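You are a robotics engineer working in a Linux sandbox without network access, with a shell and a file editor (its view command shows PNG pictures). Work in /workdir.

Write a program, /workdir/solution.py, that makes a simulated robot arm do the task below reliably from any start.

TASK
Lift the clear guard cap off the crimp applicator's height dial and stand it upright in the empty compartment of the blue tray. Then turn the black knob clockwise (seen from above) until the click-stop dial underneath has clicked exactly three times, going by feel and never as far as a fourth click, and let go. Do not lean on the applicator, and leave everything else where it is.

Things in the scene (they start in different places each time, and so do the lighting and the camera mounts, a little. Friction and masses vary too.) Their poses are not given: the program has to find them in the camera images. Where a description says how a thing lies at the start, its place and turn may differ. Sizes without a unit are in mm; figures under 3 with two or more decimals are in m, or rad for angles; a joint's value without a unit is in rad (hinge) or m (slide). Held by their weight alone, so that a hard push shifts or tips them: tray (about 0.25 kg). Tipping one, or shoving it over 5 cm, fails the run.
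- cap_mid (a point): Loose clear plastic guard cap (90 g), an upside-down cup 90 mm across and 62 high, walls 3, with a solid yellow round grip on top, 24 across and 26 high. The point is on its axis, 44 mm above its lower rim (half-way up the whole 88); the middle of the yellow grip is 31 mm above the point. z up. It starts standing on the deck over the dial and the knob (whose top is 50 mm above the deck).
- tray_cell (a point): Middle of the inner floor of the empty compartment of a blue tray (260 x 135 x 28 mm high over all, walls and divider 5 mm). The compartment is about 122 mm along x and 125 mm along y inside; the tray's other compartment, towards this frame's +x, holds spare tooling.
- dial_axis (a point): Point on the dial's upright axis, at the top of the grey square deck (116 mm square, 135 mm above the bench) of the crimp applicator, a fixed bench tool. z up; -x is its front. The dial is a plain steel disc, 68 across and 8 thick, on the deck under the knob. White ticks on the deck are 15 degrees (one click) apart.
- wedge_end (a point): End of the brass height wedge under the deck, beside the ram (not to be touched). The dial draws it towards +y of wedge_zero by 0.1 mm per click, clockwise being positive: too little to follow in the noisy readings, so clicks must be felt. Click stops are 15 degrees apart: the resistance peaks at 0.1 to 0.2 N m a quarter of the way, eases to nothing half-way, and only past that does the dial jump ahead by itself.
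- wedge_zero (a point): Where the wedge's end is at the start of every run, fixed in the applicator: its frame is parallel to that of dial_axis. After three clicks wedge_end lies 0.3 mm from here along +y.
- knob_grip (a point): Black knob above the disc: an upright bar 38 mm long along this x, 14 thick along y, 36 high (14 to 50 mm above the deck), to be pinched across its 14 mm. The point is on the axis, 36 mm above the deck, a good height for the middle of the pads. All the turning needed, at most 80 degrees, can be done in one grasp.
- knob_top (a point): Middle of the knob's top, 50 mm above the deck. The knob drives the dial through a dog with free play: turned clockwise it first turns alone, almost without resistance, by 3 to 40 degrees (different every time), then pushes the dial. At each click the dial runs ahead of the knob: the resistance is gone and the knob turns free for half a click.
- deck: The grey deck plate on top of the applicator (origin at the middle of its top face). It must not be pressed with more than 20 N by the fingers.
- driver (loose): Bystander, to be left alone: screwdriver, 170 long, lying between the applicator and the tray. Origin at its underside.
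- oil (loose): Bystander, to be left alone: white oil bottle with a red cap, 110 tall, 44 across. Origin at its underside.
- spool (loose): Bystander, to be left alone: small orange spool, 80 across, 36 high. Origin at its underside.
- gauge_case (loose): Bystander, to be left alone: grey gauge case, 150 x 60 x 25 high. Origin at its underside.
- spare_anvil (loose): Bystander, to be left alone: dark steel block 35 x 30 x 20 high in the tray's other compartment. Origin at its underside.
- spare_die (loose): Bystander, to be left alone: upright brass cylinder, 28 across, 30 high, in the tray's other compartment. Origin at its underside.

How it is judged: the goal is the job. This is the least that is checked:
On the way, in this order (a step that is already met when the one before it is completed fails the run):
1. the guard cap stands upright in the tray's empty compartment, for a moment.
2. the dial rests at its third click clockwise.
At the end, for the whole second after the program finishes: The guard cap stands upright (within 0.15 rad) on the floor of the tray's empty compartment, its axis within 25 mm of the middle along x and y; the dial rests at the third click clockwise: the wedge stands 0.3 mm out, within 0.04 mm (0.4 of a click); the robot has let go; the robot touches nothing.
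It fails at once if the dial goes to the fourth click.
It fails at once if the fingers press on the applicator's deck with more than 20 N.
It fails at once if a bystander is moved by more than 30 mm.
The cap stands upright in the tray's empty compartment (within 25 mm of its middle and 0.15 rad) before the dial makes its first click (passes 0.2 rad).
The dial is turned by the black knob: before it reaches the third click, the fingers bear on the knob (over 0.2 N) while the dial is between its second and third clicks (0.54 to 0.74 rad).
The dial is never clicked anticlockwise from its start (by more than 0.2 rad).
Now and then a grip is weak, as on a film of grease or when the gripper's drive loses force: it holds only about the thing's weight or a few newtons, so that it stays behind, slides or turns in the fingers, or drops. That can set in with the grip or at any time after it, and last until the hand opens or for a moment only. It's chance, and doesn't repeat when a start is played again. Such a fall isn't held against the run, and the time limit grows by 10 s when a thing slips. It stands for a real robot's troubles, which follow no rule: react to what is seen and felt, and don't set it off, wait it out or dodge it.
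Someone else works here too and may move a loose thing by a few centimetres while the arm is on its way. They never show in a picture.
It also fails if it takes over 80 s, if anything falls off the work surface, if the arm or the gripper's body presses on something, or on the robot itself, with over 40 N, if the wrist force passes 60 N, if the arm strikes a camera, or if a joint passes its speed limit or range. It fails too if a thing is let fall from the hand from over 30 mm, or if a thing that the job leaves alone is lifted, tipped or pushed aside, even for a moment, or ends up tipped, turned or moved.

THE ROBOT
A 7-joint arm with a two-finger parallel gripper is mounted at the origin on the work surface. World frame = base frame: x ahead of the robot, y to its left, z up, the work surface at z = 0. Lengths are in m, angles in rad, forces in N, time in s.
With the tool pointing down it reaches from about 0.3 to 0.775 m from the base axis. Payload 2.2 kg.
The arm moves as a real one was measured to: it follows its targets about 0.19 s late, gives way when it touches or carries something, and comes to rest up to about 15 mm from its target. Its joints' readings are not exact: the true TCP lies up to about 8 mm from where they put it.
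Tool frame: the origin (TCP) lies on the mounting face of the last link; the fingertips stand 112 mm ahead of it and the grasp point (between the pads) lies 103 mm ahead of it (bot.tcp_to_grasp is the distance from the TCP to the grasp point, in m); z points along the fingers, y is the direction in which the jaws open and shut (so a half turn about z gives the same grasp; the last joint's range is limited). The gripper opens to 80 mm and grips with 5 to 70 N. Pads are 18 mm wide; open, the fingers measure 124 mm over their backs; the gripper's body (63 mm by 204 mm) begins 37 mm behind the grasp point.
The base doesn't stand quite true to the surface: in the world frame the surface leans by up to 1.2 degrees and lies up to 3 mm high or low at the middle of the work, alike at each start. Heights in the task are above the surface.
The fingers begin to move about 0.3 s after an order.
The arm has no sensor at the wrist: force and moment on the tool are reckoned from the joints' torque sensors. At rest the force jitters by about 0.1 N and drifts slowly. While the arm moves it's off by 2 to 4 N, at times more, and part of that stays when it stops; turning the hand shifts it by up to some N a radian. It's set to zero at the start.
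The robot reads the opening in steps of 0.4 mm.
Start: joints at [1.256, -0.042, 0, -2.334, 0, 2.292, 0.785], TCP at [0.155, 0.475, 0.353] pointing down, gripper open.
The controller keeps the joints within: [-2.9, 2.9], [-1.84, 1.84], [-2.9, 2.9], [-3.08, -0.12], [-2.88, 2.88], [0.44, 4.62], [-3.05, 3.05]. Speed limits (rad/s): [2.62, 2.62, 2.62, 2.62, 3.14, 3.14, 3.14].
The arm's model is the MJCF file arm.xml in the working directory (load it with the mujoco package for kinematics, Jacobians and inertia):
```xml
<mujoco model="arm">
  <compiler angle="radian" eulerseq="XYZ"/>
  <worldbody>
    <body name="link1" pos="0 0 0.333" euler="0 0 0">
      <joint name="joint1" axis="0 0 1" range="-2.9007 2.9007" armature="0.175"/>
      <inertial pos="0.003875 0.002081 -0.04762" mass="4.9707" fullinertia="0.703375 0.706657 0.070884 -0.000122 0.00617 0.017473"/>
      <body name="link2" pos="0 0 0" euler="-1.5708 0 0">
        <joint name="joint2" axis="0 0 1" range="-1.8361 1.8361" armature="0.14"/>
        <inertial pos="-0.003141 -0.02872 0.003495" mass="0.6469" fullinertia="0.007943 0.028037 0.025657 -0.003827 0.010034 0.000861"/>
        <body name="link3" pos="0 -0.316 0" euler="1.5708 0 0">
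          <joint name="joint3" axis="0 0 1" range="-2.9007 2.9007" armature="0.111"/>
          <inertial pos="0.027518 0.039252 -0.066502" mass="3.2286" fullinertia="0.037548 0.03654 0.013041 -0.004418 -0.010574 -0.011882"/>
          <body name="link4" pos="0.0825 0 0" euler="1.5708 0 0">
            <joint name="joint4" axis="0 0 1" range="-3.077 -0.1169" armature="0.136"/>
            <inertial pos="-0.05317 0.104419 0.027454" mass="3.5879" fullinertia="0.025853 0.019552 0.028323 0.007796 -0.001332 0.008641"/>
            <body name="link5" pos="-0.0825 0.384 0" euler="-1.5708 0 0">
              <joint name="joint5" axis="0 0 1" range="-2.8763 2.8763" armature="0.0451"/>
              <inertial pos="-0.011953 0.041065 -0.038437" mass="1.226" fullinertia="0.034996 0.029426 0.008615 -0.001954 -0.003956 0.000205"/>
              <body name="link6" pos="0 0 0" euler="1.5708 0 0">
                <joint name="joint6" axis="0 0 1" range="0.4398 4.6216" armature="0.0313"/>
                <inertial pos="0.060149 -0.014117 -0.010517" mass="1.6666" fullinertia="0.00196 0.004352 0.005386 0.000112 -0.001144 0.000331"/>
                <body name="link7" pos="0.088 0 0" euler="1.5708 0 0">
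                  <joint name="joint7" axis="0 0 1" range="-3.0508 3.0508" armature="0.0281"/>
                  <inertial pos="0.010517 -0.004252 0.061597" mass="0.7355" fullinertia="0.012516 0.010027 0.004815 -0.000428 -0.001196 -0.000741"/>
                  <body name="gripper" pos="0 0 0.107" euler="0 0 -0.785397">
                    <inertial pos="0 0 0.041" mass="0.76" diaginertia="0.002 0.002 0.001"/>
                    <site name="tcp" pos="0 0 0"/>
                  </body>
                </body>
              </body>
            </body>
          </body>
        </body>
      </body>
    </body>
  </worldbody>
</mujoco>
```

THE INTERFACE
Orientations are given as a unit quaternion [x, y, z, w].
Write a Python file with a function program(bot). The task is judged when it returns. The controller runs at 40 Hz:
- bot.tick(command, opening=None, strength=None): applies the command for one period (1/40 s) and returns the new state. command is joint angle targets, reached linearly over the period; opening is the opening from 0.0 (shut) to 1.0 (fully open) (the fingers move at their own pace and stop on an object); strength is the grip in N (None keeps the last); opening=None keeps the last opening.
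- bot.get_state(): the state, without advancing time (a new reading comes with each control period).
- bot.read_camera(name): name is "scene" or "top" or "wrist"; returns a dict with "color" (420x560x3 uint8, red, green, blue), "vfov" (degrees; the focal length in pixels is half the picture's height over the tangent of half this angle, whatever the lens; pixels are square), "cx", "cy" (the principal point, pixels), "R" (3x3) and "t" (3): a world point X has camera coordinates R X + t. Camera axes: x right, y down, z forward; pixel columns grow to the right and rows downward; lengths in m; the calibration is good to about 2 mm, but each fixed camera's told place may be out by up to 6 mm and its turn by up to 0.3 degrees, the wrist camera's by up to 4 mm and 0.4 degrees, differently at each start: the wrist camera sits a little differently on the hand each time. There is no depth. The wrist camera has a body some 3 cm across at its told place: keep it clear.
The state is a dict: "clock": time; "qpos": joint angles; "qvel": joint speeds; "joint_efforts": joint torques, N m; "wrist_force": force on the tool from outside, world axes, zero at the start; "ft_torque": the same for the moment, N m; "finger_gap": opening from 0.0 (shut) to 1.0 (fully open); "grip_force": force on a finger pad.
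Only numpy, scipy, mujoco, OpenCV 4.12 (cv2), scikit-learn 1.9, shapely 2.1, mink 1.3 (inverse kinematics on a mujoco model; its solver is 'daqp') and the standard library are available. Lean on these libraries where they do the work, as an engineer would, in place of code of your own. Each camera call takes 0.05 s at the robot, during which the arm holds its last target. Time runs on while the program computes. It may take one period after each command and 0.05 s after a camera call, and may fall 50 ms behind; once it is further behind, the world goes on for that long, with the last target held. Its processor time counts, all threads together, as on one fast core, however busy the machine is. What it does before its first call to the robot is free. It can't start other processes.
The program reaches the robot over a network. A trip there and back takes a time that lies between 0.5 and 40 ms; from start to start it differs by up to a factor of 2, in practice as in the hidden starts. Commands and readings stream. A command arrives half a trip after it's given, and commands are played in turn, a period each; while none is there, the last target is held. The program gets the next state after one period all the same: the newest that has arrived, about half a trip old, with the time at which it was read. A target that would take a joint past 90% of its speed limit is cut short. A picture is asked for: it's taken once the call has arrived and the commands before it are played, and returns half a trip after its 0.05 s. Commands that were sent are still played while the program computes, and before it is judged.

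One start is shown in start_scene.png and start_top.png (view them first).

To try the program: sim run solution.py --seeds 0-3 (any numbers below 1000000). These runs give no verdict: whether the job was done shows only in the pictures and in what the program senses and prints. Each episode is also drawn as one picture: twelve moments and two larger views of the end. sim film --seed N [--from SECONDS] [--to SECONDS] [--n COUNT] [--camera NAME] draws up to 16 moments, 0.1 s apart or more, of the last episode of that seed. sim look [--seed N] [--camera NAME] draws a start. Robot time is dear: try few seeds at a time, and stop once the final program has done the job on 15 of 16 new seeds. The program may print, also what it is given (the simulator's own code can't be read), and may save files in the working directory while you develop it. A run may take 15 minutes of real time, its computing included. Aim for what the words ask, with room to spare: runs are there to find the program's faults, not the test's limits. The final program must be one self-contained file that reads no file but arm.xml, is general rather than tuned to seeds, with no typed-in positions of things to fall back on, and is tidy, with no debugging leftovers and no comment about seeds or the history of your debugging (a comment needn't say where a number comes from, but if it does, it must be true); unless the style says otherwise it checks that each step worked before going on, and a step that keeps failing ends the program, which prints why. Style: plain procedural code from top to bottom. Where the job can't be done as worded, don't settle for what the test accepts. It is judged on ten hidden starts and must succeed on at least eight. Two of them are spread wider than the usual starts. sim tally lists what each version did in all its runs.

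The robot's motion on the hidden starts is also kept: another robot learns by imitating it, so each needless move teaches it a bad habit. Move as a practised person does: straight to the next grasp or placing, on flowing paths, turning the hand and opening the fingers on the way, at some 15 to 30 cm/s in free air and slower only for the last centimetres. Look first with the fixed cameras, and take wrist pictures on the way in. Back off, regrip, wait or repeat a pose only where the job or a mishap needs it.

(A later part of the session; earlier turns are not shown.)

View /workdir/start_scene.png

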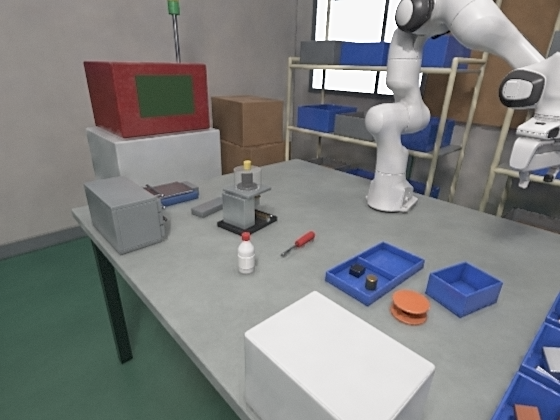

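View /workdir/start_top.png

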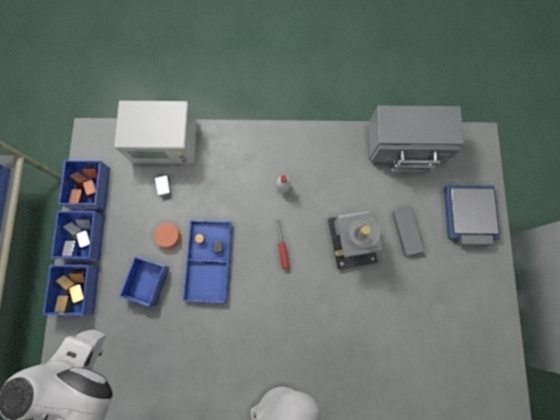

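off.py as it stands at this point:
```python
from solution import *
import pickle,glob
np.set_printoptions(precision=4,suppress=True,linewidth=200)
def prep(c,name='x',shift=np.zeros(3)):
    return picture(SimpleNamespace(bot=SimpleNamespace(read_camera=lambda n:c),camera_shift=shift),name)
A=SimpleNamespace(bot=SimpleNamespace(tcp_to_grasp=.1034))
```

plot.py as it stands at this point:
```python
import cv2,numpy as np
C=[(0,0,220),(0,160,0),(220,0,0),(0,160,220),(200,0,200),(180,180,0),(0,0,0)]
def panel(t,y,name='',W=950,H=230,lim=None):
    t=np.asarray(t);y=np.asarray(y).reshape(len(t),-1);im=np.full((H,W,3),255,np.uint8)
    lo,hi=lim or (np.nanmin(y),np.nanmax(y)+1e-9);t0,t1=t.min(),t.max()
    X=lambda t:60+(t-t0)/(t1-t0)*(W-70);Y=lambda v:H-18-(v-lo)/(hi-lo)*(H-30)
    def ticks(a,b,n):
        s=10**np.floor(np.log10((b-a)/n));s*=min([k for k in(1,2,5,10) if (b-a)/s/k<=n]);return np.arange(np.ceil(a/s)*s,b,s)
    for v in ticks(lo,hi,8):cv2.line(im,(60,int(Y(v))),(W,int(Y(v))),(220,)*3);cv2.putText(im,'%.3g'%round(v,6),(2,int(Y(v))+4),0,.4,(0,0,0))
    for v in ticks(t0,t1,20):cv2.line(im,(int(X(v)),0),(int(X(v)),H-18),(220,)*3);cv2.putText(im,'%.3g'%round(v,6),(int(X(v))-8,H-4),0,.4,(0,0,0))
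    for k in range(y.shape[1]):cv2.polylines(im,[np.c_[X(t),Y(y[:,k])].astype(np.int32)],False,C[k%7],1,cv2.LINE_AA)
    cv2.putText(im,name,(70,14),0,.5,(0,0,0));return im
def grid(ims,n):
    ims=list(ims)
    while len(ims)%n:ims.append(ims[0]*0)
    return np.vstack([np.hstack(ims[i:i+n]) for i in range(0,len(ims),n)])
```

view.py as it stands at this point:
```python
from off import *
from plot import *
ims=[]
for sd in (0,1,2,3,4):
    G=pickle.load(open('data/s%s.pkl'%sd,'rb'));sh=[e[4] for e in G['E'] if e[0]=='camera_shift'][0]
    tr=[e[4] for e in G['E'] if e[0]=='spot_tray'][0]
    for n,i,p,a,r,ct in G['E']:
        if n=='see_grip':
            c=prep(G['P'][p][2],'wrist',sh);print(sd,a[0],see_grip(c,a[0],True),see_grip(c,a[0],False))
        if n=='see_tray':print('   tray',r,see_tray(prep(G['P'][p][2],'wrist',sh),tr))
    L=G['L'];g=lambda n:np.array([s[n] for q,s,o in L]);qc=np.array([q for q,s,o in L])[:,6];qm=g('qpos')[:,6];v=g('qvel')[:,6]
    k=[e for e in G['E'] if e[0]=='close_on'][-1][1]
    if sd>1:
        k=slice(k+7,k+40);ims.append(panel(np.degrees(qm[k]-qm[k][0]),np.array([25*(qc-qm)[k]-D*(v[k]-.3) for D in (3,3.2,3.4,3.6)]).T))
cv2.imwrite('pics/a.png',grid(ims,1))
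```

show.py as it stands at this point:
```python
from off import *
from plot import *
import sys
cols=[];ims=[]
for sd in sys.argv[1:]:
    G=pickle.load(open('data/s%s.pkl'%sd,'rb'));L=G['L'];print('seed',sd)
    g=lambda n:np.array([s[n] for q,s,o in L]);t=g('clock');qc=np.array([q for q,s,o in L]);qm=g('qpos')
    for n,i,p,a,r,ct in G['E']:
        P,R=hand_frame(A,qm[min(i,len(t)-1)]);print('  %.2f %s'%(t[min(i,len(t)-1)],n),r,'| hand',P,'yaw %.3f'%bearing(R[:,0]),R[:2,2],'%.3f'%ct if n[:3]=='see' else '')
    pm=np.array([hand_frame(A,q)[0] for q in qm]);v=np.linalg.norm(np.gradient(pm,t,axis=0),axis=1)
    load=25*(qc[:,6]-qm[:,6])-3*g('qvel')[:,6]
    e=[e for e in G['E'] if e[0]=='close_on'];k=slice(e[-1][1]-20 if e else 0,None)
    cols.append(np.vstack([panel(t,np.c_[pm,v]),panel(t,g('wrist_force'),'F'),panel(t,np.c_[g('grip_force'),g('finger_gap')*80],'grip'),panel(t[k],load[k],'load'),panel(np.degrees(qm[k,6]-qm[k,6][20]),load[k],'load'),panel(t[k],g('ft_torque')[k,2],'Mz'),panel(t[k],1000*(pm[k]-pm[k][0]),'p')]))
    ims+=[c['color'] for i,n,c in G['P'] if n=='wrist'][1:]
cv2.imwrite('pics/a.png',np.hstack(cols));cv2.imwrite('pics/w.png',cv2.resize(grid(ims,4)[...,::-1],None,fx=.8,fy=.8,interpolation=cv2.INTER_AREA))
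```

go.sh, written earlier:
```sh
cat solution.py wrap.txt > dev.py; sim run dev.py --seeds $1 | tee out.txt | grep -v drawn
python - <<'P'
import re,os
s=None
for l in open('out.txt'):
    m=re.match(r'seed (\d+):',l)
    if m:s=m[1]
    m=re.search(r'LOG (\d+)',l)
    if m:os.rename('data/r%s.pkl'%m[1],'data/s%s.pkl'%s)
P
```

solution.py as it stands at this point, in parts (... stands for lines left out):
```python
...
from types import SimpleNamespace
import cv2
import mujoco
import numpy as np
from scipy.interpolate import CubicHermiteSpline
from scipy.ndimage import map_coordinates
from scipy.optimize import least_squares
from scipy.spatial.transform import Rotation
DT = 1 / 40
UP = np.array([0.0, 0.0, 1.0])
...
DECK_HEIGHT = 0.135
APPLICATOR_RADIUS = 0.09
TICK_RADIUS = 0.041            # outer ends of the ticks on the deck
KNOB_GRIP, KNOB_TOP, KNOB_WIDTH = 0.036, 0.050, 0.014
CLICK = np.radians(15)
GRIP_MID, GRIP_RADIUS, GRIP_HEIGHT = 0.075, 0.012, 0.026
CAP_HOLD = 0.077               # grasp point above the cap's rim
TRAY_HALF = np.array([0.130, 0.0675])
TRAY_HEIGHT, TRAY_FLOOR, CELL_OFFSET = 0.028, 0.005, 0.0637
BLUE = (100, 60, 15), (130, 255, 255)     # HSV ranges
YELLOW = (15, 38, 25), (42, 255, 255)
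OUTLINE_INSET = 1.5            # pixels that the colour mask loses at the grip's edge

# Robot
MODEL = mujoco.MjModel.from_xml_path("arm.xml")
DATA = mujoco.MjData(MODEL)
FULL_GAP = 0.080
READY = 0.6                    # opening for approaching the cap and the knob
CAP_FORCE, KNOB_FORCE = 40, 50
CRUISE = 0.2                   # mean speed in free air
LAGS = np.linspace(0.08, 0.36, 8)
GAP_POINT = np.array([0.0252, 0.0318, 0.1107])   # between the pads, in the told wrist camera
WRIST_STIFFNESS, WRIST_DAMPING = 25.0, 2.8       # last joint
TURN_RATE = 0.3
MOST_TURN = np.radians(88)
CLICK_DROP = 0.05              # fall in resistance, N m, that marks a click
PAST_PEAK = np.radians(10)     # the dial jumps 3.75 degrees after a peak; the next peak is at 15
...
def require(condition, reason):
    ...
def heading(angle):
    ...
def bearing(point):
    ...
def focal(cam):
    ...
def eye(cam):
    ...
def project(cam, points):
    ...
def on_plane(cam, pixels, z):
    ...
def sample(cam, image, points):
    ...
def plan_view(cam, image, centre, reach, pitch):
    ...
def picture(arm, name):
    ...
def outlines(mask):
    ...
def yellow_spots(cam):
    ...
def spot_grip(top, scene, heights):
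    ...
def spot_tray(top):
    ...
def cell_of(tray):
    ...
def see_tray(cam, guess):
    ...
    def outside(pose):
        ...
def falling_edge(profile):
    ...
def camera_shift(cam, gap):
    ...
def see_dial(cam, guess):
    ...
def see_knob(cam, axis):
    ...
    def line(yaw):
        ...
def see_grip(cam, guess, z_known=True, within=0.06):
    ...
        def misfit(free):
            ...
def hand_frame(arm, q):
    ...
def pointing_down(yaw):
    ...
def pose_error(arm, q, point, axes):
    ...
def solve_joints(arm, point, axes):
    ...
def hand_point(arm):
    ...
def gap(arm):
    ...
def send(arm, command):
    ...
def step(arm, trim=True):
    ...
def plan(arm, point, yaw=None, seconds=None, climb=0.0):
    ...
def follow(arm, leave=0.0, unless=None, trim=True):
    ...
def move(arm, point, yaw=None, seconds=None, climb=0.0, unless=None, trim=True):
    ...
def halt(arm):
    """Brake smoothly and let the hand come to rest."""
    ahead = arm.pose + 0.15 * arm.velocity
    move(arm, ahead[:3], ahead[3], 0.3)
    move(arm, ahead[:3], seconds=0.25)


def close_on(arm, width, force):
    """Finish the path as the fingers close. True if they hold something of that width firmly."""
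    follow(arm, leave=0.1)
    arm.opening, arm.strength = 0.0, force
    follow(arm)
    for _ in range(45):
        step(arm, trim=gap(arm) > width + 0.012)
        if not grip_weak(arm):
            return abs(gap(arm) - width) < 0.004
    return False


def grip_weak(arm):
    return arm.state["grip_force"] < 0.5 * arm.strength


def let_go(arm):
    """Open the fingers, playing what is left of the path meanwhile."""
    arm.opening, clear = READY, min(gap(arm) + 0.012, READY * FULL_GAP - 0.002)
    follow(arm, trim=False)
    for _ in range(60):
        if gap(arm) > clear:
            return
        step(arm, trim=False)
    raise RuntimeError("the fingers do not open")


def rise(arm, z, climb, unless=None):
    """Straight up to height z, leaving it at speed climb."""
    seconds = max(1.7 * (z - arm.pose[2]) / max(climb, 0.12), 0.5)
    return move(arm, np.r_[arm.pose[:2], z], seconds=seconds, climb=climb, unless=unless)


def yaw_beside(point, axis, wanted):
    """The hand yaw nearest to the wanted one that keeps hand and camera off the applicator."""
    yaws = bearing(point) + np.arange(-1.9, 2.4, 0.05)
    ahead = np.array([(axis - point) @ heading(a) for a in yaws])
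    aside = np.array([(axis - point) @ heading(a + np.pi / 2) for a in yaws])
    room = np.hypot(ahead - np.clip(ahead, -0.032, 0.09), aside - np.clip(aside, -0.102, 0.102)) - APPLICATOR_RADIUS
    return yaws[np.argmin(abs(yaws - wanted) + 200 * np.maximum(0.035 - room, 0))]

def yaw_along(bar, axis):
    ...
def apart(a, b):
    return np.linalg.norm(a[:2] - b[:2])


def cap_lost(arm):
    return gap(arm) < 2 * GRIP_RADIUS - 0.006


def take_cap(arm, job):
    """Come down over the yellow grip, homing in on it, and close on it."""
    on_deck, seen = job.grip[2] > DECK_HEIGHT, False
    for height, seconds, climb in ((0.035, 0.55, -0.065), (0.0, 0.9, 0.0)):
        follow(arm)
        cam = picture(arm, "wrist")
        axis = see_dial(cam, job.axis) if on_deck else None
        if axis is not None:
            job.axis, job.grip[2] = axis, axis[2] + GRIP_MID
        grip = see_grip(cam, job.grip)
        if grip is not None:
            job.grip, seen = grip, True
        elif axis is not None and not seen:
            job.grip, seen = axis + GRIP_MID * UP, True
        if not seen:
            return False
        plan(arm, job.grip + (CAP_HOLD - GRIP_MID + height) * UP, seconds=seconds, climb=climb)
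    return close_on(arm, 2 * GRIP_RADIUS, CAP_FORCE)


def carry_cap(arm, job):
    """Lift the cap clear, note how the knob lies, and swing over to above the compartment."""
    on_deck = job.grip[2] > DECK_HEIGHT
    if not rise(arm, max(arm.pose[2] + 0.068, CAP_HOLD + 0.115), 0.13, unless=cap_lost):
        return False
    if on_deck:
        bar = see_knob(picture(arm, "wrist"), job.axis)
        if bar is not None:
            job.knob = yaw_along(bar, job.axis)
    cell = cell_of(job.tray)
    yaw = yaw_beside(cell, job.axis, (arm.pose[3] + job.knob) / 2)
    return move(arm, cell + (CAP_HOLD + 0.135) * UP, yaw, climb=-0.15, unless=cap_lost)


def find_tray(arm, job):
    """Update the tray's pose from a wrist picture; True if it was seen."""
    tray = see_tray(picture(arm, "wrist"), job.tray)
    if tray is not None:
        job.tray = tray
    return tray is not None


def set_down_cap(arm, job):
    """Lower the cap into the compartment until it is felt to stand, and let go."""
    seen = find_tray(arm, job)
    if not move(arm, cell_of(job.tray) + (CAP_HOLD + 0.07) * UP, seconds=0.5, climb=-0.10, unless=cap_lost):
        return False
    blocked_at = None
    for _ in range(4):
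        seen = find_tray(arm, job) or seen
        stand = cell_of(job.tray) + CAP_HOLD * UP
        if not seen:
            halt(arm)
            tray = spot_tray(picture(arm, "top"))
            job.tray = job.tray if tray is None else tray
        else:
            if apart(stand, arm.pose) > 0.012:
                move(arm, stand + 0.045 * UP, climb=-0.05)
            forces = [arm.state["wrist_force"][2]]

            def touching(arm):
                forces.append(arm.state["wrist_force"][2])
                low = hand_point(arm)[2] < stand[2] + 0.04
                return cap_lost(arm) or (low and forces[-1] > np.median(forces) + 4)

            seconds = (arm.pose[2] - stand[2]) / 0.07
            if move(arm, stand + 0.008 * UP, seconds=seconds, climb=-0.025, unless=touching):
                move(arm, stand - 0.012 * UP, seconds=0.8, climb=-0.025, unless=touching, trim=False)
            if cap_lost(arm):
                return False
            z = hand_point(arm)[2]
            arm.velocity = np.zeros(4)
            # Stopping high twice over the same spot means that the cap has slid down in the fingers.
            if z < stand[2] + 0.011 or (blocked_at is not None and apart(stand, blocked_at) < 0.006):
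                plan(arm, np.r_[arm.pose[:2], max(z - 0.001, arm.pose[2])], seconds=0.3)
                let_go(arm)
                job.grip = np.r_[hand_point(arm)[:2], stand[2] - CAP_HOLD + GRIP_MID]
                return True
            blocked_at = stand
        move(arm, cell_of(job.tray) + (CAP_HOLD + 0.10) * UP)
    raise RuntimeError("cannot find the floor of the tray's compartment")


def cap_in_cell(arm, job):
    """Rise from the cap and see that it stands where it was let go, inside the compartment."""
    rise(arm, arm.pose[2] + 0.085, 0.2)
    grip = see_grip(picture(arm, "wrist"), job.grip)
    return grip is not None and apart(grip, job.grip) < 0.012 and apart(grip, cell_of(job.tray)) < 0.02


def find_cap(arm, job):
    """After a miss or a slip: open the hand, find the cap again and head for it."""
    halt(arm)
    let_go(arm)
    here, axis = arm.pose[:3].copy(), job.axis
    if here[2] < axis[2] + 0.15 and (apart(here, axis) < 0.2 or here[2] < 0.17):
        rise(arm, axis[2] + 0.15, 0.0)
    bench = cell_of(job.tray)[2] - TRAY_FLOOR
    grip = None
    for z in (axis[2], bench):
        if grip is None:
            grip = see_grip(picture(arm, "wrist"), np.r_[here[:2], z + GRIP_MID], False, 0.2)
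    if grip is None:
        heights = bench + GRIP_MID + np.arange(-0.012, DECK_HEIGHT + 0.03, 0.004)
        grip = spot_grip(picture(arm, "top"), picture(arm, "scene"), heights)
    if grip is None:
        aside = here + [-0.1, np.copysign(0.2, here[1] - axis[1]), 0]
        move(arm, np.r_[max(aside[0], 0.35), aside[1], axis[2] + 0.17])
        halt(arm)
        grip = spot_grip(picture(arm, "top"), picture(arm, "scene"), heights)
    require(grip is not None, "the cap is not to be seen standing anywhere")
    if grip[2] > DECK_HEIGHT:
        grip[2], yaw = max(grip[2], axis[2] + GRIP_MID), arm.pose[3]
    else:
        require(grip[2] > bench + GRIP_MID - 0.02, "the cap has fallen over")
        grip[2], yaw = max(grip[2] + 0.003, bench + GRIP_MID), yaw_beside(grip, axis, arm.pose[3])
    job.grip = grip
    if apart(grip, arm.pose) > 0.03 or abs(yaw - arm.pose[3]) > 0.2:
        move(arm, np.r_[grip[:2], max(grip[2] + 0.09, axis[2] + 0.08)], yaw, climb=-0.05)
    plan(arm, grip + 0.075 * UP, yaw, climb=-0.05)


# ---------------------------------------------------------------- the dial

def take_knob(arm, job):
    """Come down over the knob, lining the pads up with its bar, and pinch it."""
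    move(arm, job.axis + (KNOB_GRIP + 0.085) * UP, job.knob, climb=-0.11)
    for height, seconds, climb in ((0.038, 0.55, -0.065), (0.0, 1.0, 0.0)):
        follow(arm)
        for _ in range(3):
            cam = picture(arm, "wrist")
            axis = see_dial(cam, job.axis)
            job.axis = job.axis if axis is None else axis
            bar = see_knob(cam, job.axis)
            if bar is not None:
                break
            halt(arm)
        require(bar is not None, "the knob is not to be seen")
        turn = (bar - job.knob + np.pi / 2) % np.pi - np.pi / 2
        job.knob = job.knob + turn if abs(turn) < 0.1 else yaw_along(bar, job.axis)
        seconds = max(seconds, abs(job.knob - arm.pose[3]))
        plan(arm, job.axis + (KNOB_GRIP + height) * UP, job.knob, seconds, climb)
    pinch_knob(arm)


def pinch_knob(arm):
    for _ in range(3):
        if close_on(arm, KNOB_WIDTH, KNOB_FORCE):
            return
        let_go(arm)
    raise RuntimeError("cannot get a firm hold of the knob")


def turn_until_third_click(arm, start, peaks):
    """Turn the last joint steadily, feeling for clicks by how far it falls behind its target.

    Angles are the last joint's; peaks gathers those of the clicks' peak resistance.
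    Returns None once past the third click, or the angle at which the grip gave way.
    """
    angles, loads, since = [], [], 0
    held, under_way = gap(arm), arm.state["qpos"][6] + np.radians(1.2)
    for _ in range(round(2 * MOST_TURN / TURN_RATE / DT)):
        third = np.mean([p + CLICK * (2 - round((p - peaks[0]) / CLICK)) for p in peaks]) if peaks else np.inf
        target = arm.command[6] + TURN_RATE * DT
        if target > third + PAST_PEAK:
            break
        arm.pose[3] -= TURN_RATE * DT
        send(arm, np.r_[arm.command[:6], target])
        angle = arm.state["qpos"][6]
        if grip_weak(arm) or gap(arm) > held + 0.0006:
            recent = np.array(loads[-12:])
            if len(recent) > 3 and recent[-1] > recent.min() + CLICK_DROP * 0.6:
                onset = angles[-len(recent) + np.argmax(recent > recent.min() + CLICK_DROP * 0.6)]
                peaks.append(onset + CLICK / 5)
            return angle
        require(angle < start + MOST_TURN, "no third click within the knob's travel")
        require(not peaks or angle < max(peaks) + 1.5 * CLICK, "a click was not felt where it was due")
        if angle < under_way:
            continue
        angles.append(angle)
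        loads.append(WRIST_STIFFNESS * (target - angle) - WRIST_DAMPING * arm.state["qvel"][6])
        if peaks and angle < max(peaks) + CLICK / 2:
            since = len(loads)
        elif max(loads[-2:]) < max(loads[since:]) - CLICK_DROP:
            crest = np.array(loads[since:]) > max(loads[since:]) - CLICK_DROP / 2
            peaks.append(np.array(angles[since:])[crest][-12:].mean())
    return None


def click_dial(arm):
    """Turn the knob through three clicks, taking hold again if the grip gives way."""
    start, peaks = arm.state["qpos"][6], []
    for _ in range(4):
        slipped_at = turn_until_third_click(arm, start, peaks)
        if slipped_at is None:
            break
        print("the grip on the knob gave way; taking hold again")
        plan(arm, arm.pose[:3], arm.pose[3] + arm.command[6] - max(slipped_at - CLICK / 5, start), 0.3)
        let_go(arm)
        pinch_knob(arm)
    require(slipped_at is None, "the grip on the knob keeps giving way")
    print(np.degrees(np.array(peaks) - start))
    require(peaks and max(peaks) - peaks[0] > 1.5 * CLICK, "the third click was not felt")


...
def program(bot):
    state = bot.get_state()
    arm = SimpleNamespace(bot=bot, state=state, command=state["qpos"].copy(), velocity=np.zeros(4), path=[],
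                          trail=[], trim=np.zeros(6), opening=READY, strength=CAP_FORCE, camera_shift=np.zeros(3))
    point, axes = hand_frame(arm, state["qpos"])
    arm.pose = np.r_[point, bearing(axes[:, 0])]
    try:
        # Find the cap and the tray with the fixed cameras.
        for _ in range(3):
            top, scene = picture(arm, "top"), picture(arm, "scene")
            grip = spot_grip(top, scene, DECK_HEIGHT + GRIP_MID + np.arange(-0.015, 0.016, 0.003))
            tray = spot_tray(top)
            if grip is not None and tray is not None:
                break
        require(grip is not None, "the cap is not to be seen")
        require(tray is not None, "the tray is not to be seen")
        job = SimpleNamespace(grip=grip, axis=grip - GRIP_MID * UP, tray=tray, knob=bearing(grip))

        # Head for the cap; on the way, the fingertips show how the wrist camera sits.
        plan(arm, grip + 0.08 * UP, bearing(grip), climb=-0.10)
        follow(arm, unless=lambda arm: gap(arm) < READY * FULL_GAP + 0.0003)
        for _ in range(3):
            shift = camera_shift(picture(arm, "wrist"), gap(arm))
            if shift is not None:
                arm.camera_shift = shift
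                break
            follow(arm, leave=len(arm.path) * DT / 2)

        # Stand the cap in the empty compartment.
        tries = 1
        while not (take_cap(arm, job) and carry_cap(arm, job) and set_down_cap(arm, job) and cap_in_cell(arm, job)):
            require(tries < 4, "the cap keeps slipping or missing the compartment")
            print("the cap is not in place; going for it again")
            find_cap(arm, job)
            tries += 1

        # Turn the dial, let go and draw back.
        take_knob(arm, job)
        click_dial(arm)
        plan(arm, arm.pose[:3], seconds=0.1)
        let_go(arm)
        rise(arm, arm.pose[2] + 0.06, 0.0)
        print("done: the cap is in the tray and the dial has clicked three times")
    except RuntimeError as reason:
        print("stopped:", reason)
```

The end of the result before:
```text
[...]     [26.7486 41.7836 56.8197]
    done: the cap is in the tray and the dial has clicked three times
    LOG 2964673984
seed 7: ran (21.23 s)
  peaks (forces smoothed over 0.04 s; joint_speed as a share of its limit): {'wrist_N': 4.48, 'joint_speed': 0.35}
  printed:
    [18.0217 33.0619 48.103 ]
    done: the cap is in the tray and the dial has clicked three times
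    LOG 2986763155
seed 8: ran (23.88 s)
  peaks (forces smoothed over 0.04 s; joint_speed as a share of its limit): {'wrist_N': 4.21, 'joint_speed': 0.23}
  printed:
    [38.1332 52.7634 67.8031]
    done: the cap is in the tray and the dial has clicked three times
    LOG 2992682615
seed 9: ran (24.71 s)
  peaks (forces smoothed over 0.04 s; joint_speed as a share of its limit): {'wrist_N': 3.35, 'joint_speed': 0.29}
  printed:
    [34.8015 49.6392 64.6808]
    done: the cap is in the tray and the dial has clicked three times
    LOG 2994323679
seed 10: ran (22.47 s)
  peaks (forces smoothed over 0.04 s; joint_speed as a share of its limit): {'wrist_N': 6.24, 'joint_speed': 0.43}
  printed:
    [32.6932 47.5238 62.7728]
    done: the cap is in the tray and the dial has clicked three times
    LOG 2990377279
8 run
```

```bash
cd /workdir; grep drawn out.txt | tail -3; cat > summ.py <<'E'
from off import *
from plot import *
import sys
ims=[]
for sd in sys.argv[1:]:
    G=pickle.load(open('data/s%s.pkl'%sd,'rb'));L=G['L'];E=G['E']
    g=lambda n:np.array([s[n] for q,s,o in L]);t=g('clock');qc=np.array([q for q,s,o in L]);qm=g('qpos')
    ev=lambda n:[e for e in E if e[0]==n]
    nones=[e[0] for e in E if e[0].startswith(('see','camera','spot')) and e[4] is None]
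    tr=[e[4] for e in ev('see_tray') if e[4] is not None];t0=ev('spot_tray')[0][4]
    out='%s none=%s'%(sd,nones)
    if tr and ev('set_down_cap'):
        z=hand_frame(A,qm[ev('set_down_cap')[-1][1]-1])[0];out+=' tray-top %s tray12 %s put %s'%(((tr[-1]-t0)[:3]*1000).round(),((tr[-1]-tr[0])[:3]*1000).round(),((z-cell_of(tr[-1])-CAP_HOLD*UP)*1000).round())
    if ev('turn_until_third_click'):
        k0=ev('take_knob')[0][1];k1=ev('turn_until_third_click')[-1][1]
        P,R=hand_frame(A,qm[k0-1]);out+=' yawerr %.1f end %.1f'%(np.degrees((bearing(R[:,0])-ev('see_knob')[-1][4]+np.pi/2)%np.pi-np.pi/2),np.degrees(qm[k1:k1+25,6].max()-qm[k0-1,6]))
        k=slice(k0+10,k1);ims.append(panel(np.degrees(qm[k,6]-qm[k0-1,6]),25*(qc-qm)[k,6]-2.8*g('qvel')[k,6],sd,W=480,H=170))
    gf=g('grip_force');gp=g('finger_gap')*80
    out+=' stray %.1f'%gf[gp>30].max()+' weak %d'%(((gf<30)&(gp<23.6)&(abs(np.gradient(gp))<.1)).sum())
    print(out)
cv2.imwrite('pics/a.png',grid(ims,4))
E
python summ.py 1 2 3 4 5 6 7 8 9 10
```

View /workdir/pics/a.png

```text
seed 8 drawn, picture: /workdir/pics/film_52_8.png
seed 9 drawn, picture: /workdir/pics/film_52_9.png
seed 10 drawn, picture: /workdir/pics/film_52_10.png
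1 none=[] tray-top [  6. -17.   7.] tray12 [-1.  1. -3.] put [-1. -1.  2.] yawerr 0.3 end 59.4 stray 0.0 weak 0
2 none=[] tray-top [-12.  -2.  -5.] tray12 [ 1.  1. -1.] put [-2.  1.  3.] yawerr 0.3 end 57.6 stray 0.0 weak 0
3 none=[] tray-top [5. 0. 7.] tray12 [ 0.  1. -1.] put [1. 0. 2.] yawerr 0.1 end 73.8 stray 0.0 weak 0
4 none=[] tray-top [-2. -7. -4.] tray12 [ 1.  1. -1.] put [-2.  1.  4.] yawerr 0.4 end 71.7 stray 0.0 weak 0
5 none=[] tray-top [ 2. -7.  9.] tray12 [-0.  1. -3.] put [0. 1. 2.] yawerr 0.1 end 72.8 stray 0.0 weak 0
6 none=[] tray-top [-6. -5. -5.] tray12 [ 2.  1. -1.] put [-2.  0.  8.] yawerr 0.3 end 65.0 stray 0.0 weak 0
7 none=[] tray-top [ 1. -6.  5.] tray12 [ 1.  1. -1.] put [-1. -0.  1.] yawerr -0.1 end 56.8 stray 0.0 weak 0
8 none=[] tray-top [-5. -7. -2.] tray12 [-0.  1. -2.] put [-1.  0.  2.] yawerr 0.0 end 76.1 stray 0.0 weak 0
9 none=[] tray-top [-6. -7.  6.] tray12 [-0.  1. -2.] put [-2. -1.  1.] yawerr 0.0 end 73.2 stray 0.0 weak 0
10 none=[] tray-top [-6. -3. -3.] tray12 [ 1.  0. -2.] put [-1. -0.  3.] yawerr 0.1 end 71.1 stray 0.0 weak 0
```

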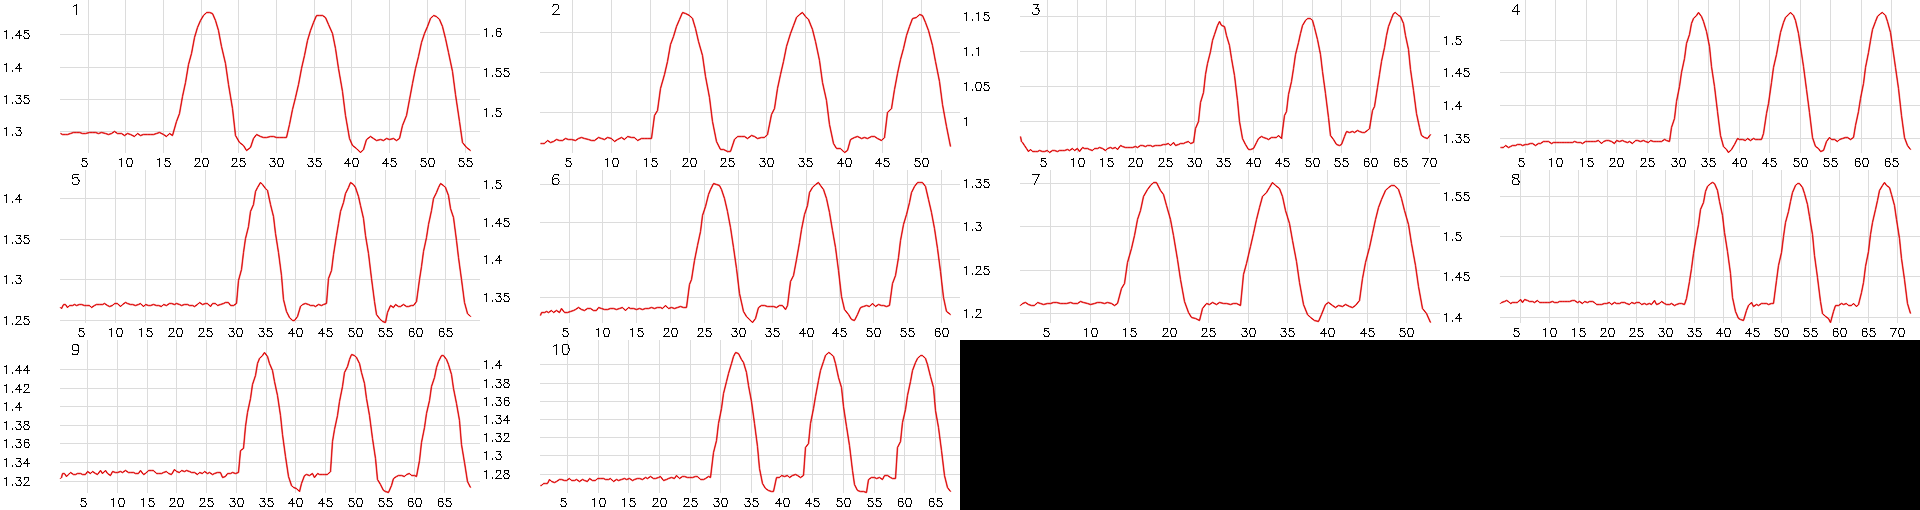

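```bash
cd /workdir; cat > view.py <<'E'
from off import *
from plot import *
import sys
ims=[]
for sd in sys.argv[1:]:
    G=pickle.load(open('data/s%s.pkl'%sd,'rb'));L=G['L'];E=G['E']
    g=lambda n:np.array([s[n] for q,s,o in L]);t=g('clock');qc=np.array([q for q,s,o in L]);qm=g('qpos')
    ev=lambda n:[e for e in E if e[0]==n]
    k=slice(ev('see_tray')[-1][1],ev('set_down_cap')[-1][1]+10);z0=cell_of(ev('see_tray')[-1][4])[2]+CAP_HOLD
    z=np.array([[hand_frame(A,q)[0][2]-z0 for q in Q[k]] for Q in (qc,qm)]).T*1000
    ims.append(panel(t[k],np.c_[z,g('wrist_force')[k,2]*3,np.gradient(z[:,1],t[k])/3],sd,W=630,H=300,lim=(-20,30)))
cv2.imwrite('pics/a.png',grid(ims,3))
E
python view.py 1 2 3 4 5 6 7 8 10
```

View /workdir/pics/a.png

View /workdir/pics/film_52_10.png

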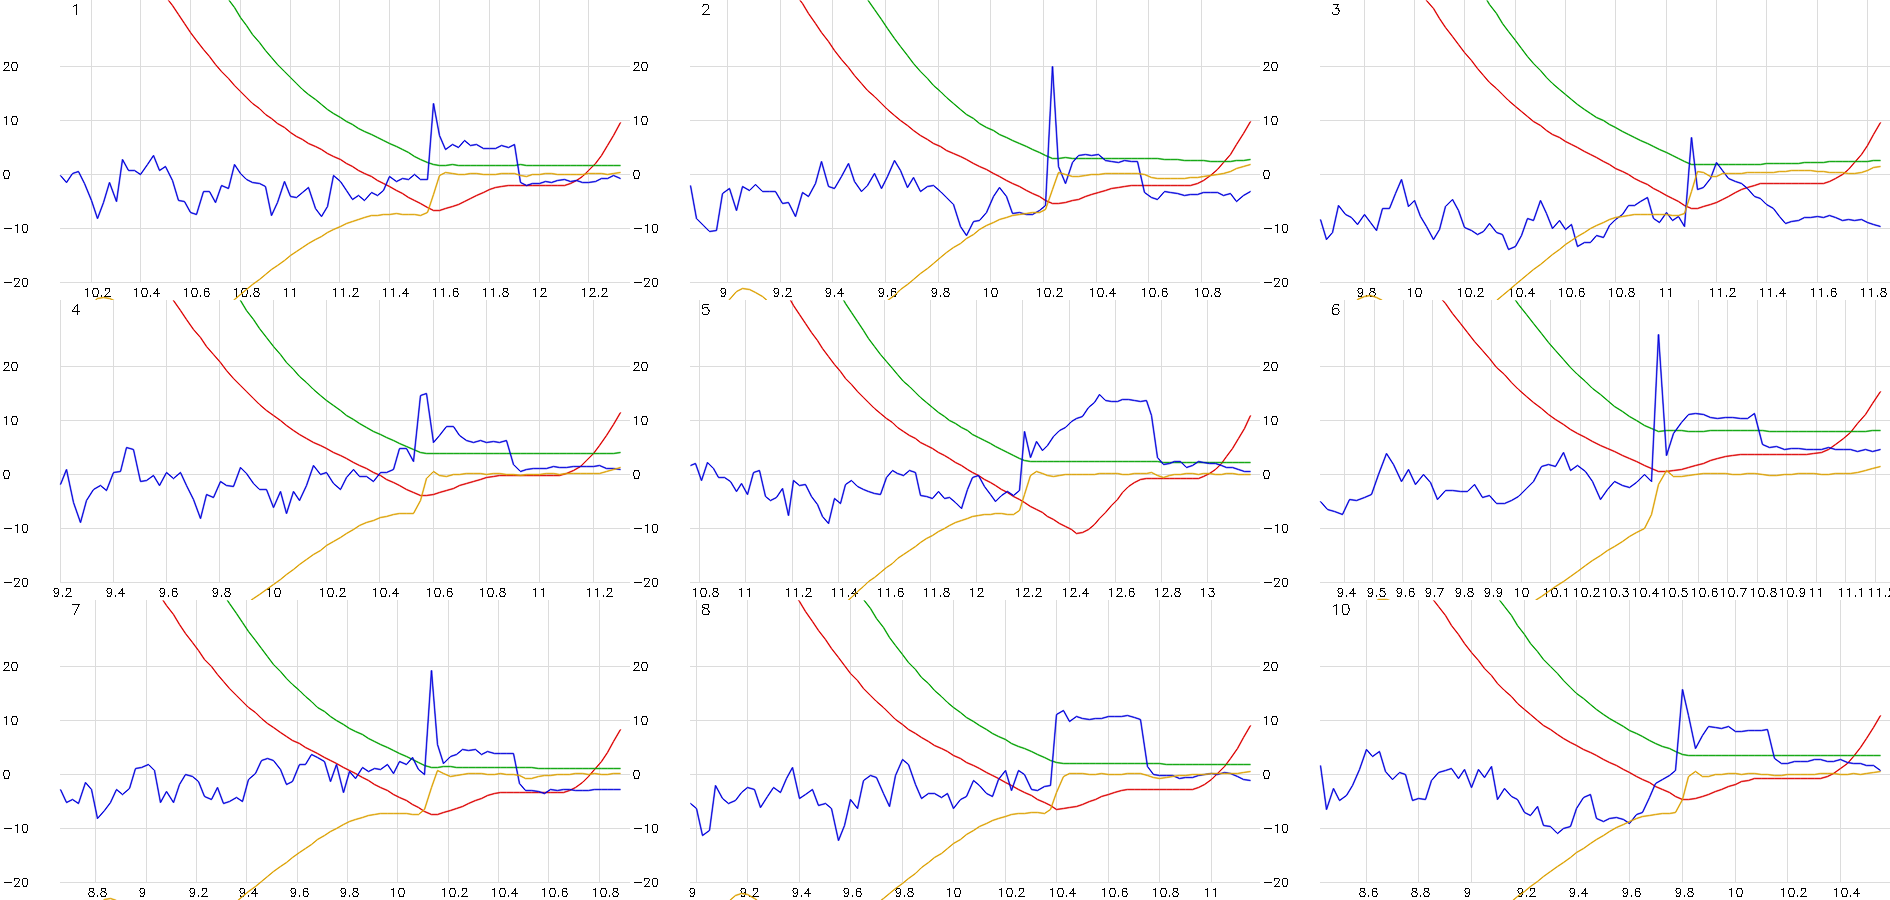

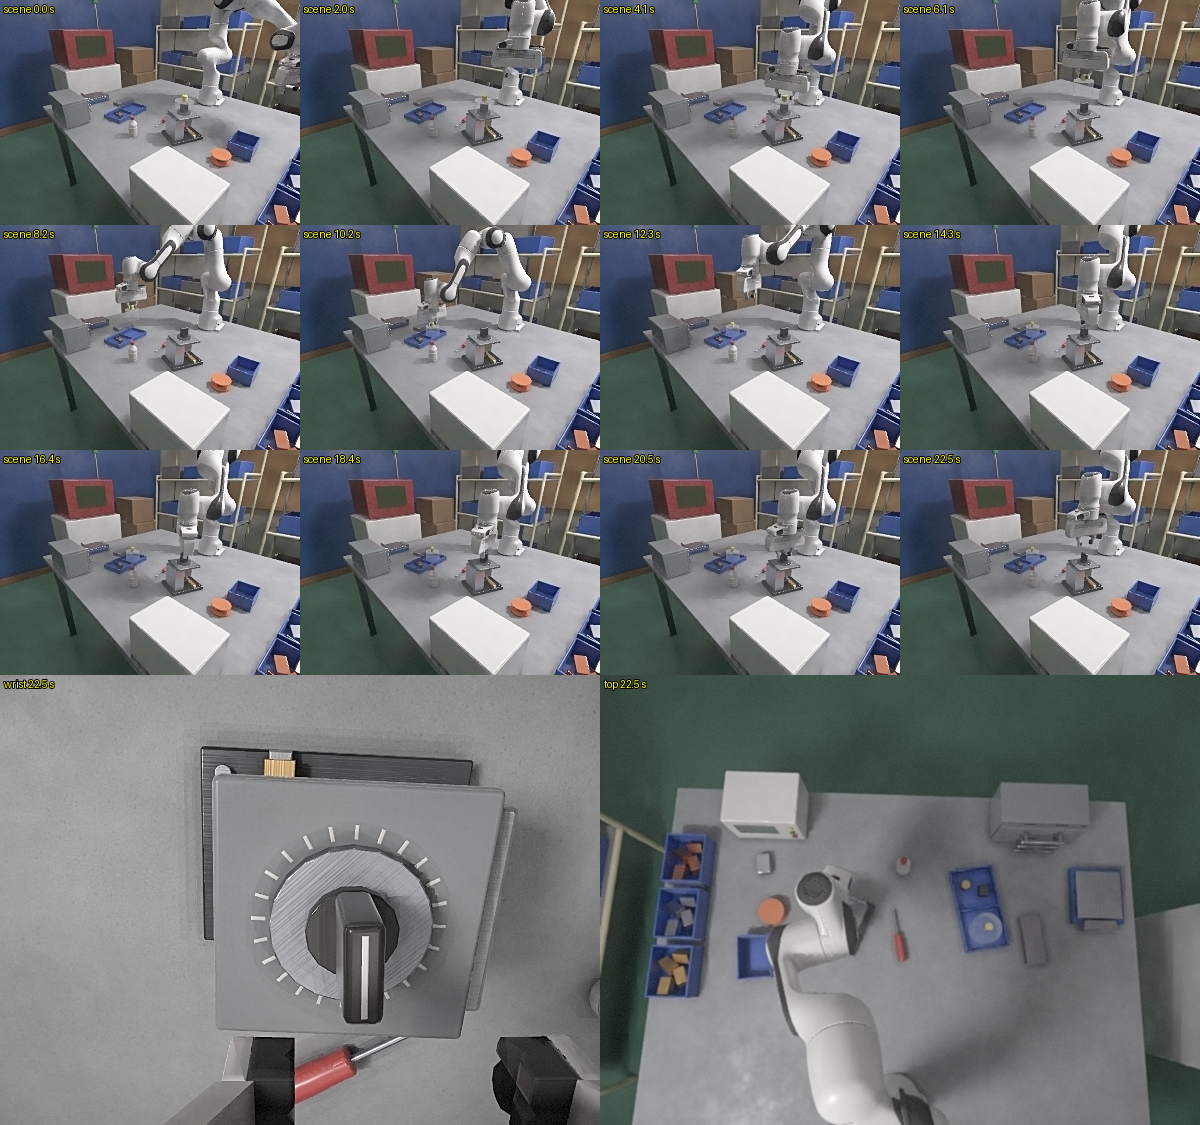

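```bash
cd /workdir; python - <<'E'
s=open('solution.py').read()
a=s.index('def close_on');b=s.index('def let_go')
s=s[:a]+'''def grip_weak(arm):
    return arm.state["grip_force"] < 0.5 * arm.strength


def close_on(arm, width, force):
    """Finish the path as the fingers close. True if they hold something of that width firmly."""
    follow(arm, leave=0.1)
    for _ in range(3):
        arm.opening, arm.strength = 0.0, force
        follow(arm)
        for _ in range(40):
            step(arm, trim=gap(arm) > width + 0.012)
            if not grip_weak(arm):
                break
        if abs(gap(arm) - width) > 0.004:
            return False
        if not grip_weak(arm):
            return True
        print("the grip is weak; closing again")
        let_go(arm)
    return False


'''+s[b:]
a=s.index('def take_cap');b=s.index('# ---------------------------------------------------------------- the dial')
s=s[:a]+'''def take_cap(arm, job):
    """Come down over the yellow grip, homing in on it, and close on it."""
    seen = False
    for height, seconds, climb in ((0.035, 0.55, -0.065), (0.0, 0.9, 0.0)):
        follow(arm)
        cam = picture(arm, "wrist")
        axis = None if job.disturbed else see_dial(cam, job.axis)
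        if axis is not None:
            job.axis, job.grip[2] = axis, axis[2] + GRIP_MID
        grip = see_grip(cam, job.grip, z_known=axis is not None)
        if grip is None and axis is not None and not seen:
            grip = axis + GRIP_MID * UP
        if grip is not None:
            job.grip, seen = grip, True
        if not seen:
            return False
        margin = 0.002 if axis is None else 0.0
        plan(arm, job.grip + (CAP_HOLD - GRIP_MID + height + margin) * UP, seconds=seconds, climb=climb)
    return close_on(arm, 2 * GRIP_RADIUS, CAP_FORCE)


def carry_cap(arm, job):
    """Lift the cap clear, note how the knob lies, and swing over to above the compartment."""
    start = arm.pose[:3].copy()
    clear = job.axis[2] + KNOB_TOP + 0.018 if apart(start, job.axis) < 0.18 else OVER_BYSTANDERS - 0.02
    if not rise(arm, max(start[2] + 0.05, clear + CAP_HOLD), 0.13, unless=grip_weak):
        move(arm, start, seconds=0.9, unless=cap_lost)
        return False
    if apart(start, job.axis) < 0.03:
        bar = see_knob(picture(arm, "wrist"), job.axis)
        if bar is not None:
            job.knob = yaw_along(bar, job.axis)
    cell = cell_of(job.tray)
    yaw = yaw_beside(cell, job.axis, (arm.pose[3] + job.knob) / 2)
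    return move(arm, cell + (CAP_HOLD + OVER_BYSTANDERS) * UP, yaw, climb=-0.15, unless=cap_lost)


def find_tray(cam, job):
    """Update the tray's pose from a wrist picture; True if it was seen."""
    tray = see_tray(cam, job.tray)
    if tray is not None:
        job.tray = tray
    return tray is not None


def lower_until_touch(arm, stand):
    """Go down towards the point stand, and a little past it, until the hand is held up."""
    forces, heights = [], []

    def touching(arm):
        forces.append(arm.state["wrist_force"][2])
        heights.append(hand_point(arm)[2])
        stalled = len(heights) > 20 and heights[-3] - heights[-1] < 0.0002
        pushed = forces[-1] > np.median(forces) + 4.5
        return cap_lost(arm) or (heights[-1] < stand[2] + 0.04 and (stalled or pushed))

    if move(arm, stand + 0.010 * UP, seconds=(arm.pose[2] - stand[2]) / 0.075, climb=-0.025, unless=touching):
        move(arm, stand - 0.015 * UP, seconds=1.0, climb=-0.025, unless=touching, trim=False)
    arm.velocity = np.zeros(4)
    return heights[-1]


def set_down_cap(arm, job):
    """Lower the cap into the compartment until it is felt to stand, and let go."""
    blocked_at = None
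    for attempt in range(4):
        seen = find_tray(picture(arm, "wrist"), job)
        if not move(arm, cell_of(job.tray) + (CAP_HOLD + 0.07) * UP, climb=-0.10, unless=cap_lost,
                    seconds=0.5 if attempt == 0 else 0.9):
            return False
        if find_tray(picture(arm, "wrist"), job) or seen or attempt > 0:
            stand = cell_of(job.tray) + CAP_HOLD * UP
            if apart(stand, arm.pose) > 0.012:
                move(arm, stand + 0.05 * UP, climb=-0.05)
            z = lower_until_touch(arm, stand)
            if cap_lost(arm):
                return False
            # Stopping high twice at the same spot means that the cap has slid down in the fingers.
            if z < stand[2] + 0.014 or (blocked_at is not None and apart(stand, blocked_at) < 0.006):
                plan(arm, np.r_[arm.pose[:2], max(z - 0.001, arm.pose[2])], seconds=0.3)
                let_go(arm)
                job.grip = np.r_[hand_point(arm)[:2], stand[2] - CAP_HOLD + GRIP_MID]
                return True
            blocked_at = stand
        print("the compartment is not where expected; looking again")
        rise(arm, cell_of(job.tray)[2] + CAP_HOLD + OVER_BYSTANDERS, 0.0)
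    raise RuntimeError("cannot find the floor of the tray's compartment")


def cap_in_cell(arm, job):
    """Rise from the cap and see that it stands where it was let go, inside the compartment."""
    rise(arm, arm.pose[2] + 0.085, 0.2)
    for _ in range(2):
        cam = picture(arm, "wrist")
        find_tray(cam, job)
        grip = see_grip(cam, job.grip)
        if grip is not None and apart(grip, job.grip) < 0.012 and apart(grip, cell_of(job.tray)) < 0.02:
            return True
        halt(arm)
    return False


def search_cap(arm, job):
    """Where the grip is now, by the wrist camera or else by the fixed ones; None if unseen."""
    bench = (job.tray[2] + job.axis[2] - DECK_HEIGHT) / 2
    cam = picture(arm, "wrist")
    # The brass die looks much like the grip, so its compartment is blanked out.
    tooling = [job.tray[:3] + x * heading(job.tray[3]) + y * heading(job.tray[3] + np.pi / 2) + TRAY_HEIGHT * UP
               for x, y in TRAY_HALF * np.array([[0, -1], [1, -1], [1, 1], [0, 1]])]
    if ((np.array(tooling) - eye(cam)) @ cam["R"][2] > 0.02).all():
        cv2.fillConvexPoly(cam["hsv"], project(cam, np.array(tooling)).astype(np.int32), 0)
    for z in (job.axis[2], bench):
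        grip = see_grip(cam, np.r_[arm.pose[:2], z + GRIP_MID], z_known=False, within=0.2)
        if grip is not None and -0.03 < grip[2] - z - GRIP_MID < 0.06:
            return np.r_[grip[:2], max(grip[2], z + GRIP_MID)]
    heights = bench + GRIP_MID + np.arange(-0.012, DECK_HEIGHT + 0.03, 0.004)
    return spot_grip(picture(arm, "top"), picture(arm, "scene"), heights)


def find_cap(arm, job):
    """After a miss or a slip: open the hand, find the cap again and head for it."""
    job.disturbed = True
    halt(arm)
    let_go(arm)
    over_all = job.axis[2] + GRIP_MID + 0.075
    if arm.pose[2] < over_all - 0.01:
        rise(arm, over_all, 0.0)
    grip = search_cap(arm, job)
    if grip is None:
        # Uncover the bench between the applicator and the tray.
        move(arm, 0.33 * heading(bearing(arm.pose) + np.copysign(0.6, arm.pose[1])) + over_all * UP)
        halt(arm)
        grip = search_cap(arm, job)
    require(grip is not None, "the cap is not to be seen standing anywhere")
    job.grip = grip
    yaw = arm.pose[3] if grip[2] > DECK_HEIGHT else yaw_beside(grip, job.axis, arm.pose[3])
    if apart(grip, arm.pose) > 0.03 or abs(yaw - arm.pose[3]) > 0.2:
        move(arm, np.r_[grip[:2], max(grip[2] + 0.09, job.axis[2] + 0.09)], yaw, climb=-0.06)
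    plan(arm, grip + 0.065 * UP, yaw, climb=-0.06)


'''+s[b:]
a=s.index('    pinch_knob(arm)\n\n\ndef pinch_knob');b=s.index('def turn_until')
s=s[:a]+'''    require(close_on(arm, KNOB_WIDTH, KNOB_FORCE), "cannot get a firm hold of the knob")


'''+s[b:]
s=s.replace("        pinch_knob(arm)\n",'        require(close_on(arm, KNOB_WIDTH, KNOB_FORCE), "cannot get a firm hold of the knob again")\n')
s=s.replace("knob=bearing(grip))","knob=bearing(grip), disturbed=False)")
s=s.replace("TRAY_HALF = ","OVER_BYSTANDERS = 0.135        # height at which the cap's rim passes over them all\nTRAY_HALF = ",1)
s=s.replace("    print(np.degrees(np.array(peaks) - start))\n","    print(\"clicks felt at\", np.degrees(np.array(peaks) - start).round(1), \"degrees\")\n")
open('solution.py','w').write(s)

w=open('wrap.txt').read()
w=w.replace("    try:_real(_B(bot))\n","""    b=_B(bot)
    try:
        _real(b)
        for _ in range(12):b.tick(_LOG['L'][-1][0])
        for n in('wrist','top'):b.read_camera(n)
""")
w=w.replace("        r=s.b.tick(c,o,f);","        o,f=_fault(o,f);r=s.b.tick(c,o,f);")
w=w.replace("class _B:","def _fault(o,f):return o,f\nclass _B:")
open('wrap.txt','w').write(w)
E
sed -i 's/^cat solution.py wrap.txt/cat solution.py wrap.txt $2/' go.sh
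# injected faults, development only
cat > f1.txt <<'E'
_S={}
def _fault(o,f):
    n=len(_LOG['L']);ev=lambda k:[e[1] for e in _LOG['E'] if e[0]==k]
    if ev('take_cap') and n-ev('take_cap')[0]<20: o=.34     # cap stays behind
    if ev('take_knob') and not _S.get('over'):
        k=n-ev('take_knob')[0]
        if k>AT:
            if o>0:_S['over']=1
            else:f=5
    return o,f
_sp=spot_tray
def spot_tray(top):return _sp(top)+[.03,-.03,0,.15]
E
(echo AT=44; cat f1.txt) > fa.txt; bash go.sh 2 fa.txt; python show.py 2 | cut -c1-130
```

```text
seed 2: ran (29.56 s)
  peaks (forces smoothed over 0.04 s; joint_speed as a share of its limit): {'wrist_N': 18.16, 'joint_speed': 0.39}
  printed:
    the cap is not in place; going for it again
    the grip on the knob gave way; taking hold again
    clicks felt at [18.1 33.1 48.1] degrees
    done: the cap is in the tray and the dial has clicked three times
    LOG 3146991784
1 run
seed 2
  0.17 spot_grip [0.5766 0.1459 0.21  ] | hand [0.1551 0.4757 0.2508] yaw 1.256 [0.0005 0.0017] 
  0.17 spot_tray [ 0.5    -0.28    0.     -0.2443] | hand [0.1551 0.4757 0.2508] yaw 1.256 [0.0005 0.0017] 
  1.06 camera_shift [0.0005 0.0025 0.0016] | hand [0.2344 0.4274 0.2692] yaw 1.072 [0.002  0.0055] 
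  3.02 see_dial [0.5722 0.1346 0.1429] | hand [0.5712 0.1414 0.3011] yaw 0.267 [ 0.0047 -0.0007] 0.010
  3.02 see_grip [0.5725 0.1353 0.2179] | hand [0.5712 0.1414 0.3011] yaw 0.267 [ 0.0047 -0.0007] 0.006
  3.64 see_dial [0.572  0.1352 0.1424] | hand [0.5774 0.1382 0.2623] yaw 0.248 [-0.0064 -0.004 ] 0.011
  3.64 see_grip [0.5734 0.1362 0.2174] | hand [0.5774 0.1382 0.2623] yaw 0.248 [-0.0064 -0.004 ] 0.004
  5.07 close_on True | hand [0.5732 0.1358 0.2188] yaw 0.246 [ 0.0004 -0.0027] 
  5.07 take_cap True | hand [0.5732 0.1358 0.2188] yaw 0.246 [ 0.0004 -0.0027] 
  6.04 carry_cap False | hand [0.5769 0.1378 0.2368] yaw 0.247 [0.0225 0.0037] 
  7.09 let_go None | hand [0.5748 0.1425 0.2365] yaw 0.251 [0.0167 0.0083] 
  8.20 see_grip [0.5746 0.1196 0.2228] | hand [0.5725 0.1271 0.281 ] yaw 0.228 [-0.0245  0.0045] 0.009
  8.20 find_cap None | hand [0.5725 0.1271 0.281 ] yaw 0.228 [-0.0245  0.0045] 
  8.63 see_grip [0.575  0.1196 0.2243] | hand [0.5732 0.1256 0.29  ] yaw 0.244 [-0.012   0.0005] 0.000
  9.26 see_grip [0.5745 0.1194 0.2227] | hand [0.5715 0.1197 0.2725] yaw 0.249 [-0.0106 -0.0029] 0.004
  10.68 close_on True | hand [0.5752 0.1194 0.2262] yaw 0.248 [ 0.0002 -0.0008] 
  10.68 take_cap True | hand [0.5752 0.1194 0.2262] yaw 0.248 [ 0.0002 -0.0008] 
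  11.57 see_knob 2.2474924095184043 | hand [0.5769 0.1198 0.2709] yaw 0.249 [0.0158 0.0025] 0.012
  13.88 carry_cap True | hand [ 0.4629 -0.3043  0.2405] yaw 1.256 [-0.0053  0.0013] 
  13.88 see_tray [ 0.4869 -0.2838 -0.0024 -0.2598] | hand [ 0.4629 -0.3043  0.2405] yaw 1.256 [-0.0053  0.0013] 0.016
  13.88 find_tray True | hand [ 0.4629 -0.3043  0.2405] yaw 1.256 [-0.0053  0.0013] 
  14.46 see_tray [ 0.4877 -0.2819 -0.004  -0.258 ] | hand [ 0.4335 -0.2791  0.1595] yaw 1.282 [-0.0098  0.0057] 0.012
  14.46 find_tray True | hand [ 0.4335 -0.2791  0.1595] yaw 1.282 [-0.0098  0.0057] 
  16.08 let_go None | hand [ 0.4237 -0.2641  0.0865] yaw 1.274 [ 0.0008 -0.0009] 
  16.08 set_down_cap True | hand [ 0.4237 -0.2641  0.0865] yaw 1.274 [ 0.0008 -0.0009] 
  16.88 see_tray None | hand [ 0.434  -0.2706  0.1407] yaw 1.274 [ 0.0101 -0.0068] 0.012
  16.88 find_tray False | hand [ 0.434  -0.2706  0.1407] yaw 1.274 [ 0.0101 -0.0068] 
  16.88 see_grip [ 0.4205 -0.267   0.076 ] | hand [ 0.434  -0.2706  0.1407] yaw 1.274 [ 0.0101 -0.0068] 0.004
  19.14 see_dial [0.571  0.135  0.1429] | hand [0.5648 0.1339 0.2777] yaw 2.216 [-0.0062 -0.0004] 0.012
  19.14 see_knob 2.254741399159225 | hand [0.5648 0.1339 0.2777] yaw 2.216 [-0.0062 -0.0004] 0.012
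  19.77 see_dial [0.5712 0.1353 0.1425] | hand [0.5749 0.1364 0.2247] yaw 2.248 [-0.0062 -0.0002] 0.008
  19.77 see_knob 2.2554868432800563 | hand [0.5749 0.1364 0.2247] yaw 2.248 [-0.0062 -0.0002] 0.012
  21.40 close_on True | hand [0.5718 0.1361 0.178 ] yaw 2.256 [0.0039 0.002 ] 
  21.40 take_knob None | hand [0.5718 0.1361 0.178 ] yaw 2.256 [0.0039 0.002 ] 
  22.57 turn_until_third_click -0.9773852686875664 | hand [0.5719 0.136  0.1781] yaw 1.990 [0.0041 0.0019] 
  23.07 let_go None | hand [0.572  0.1356 0.1781] yaw 2.030 [0.0044 0.0017] 
  23.80 close_on True | hand [0.572  0.1356 0.1781] yaw 2.046 [0.0044 0.0017] 
  26.48 turn_until_third_click None | hand [0.5718 0.1355 0.178 ] yaw 1.331 [0.0041 0.0017] 
  26.98 let_go None | hand [0.572  0.1344 0.1779] yaw 1.271 [0.0039 0.001 ]
```

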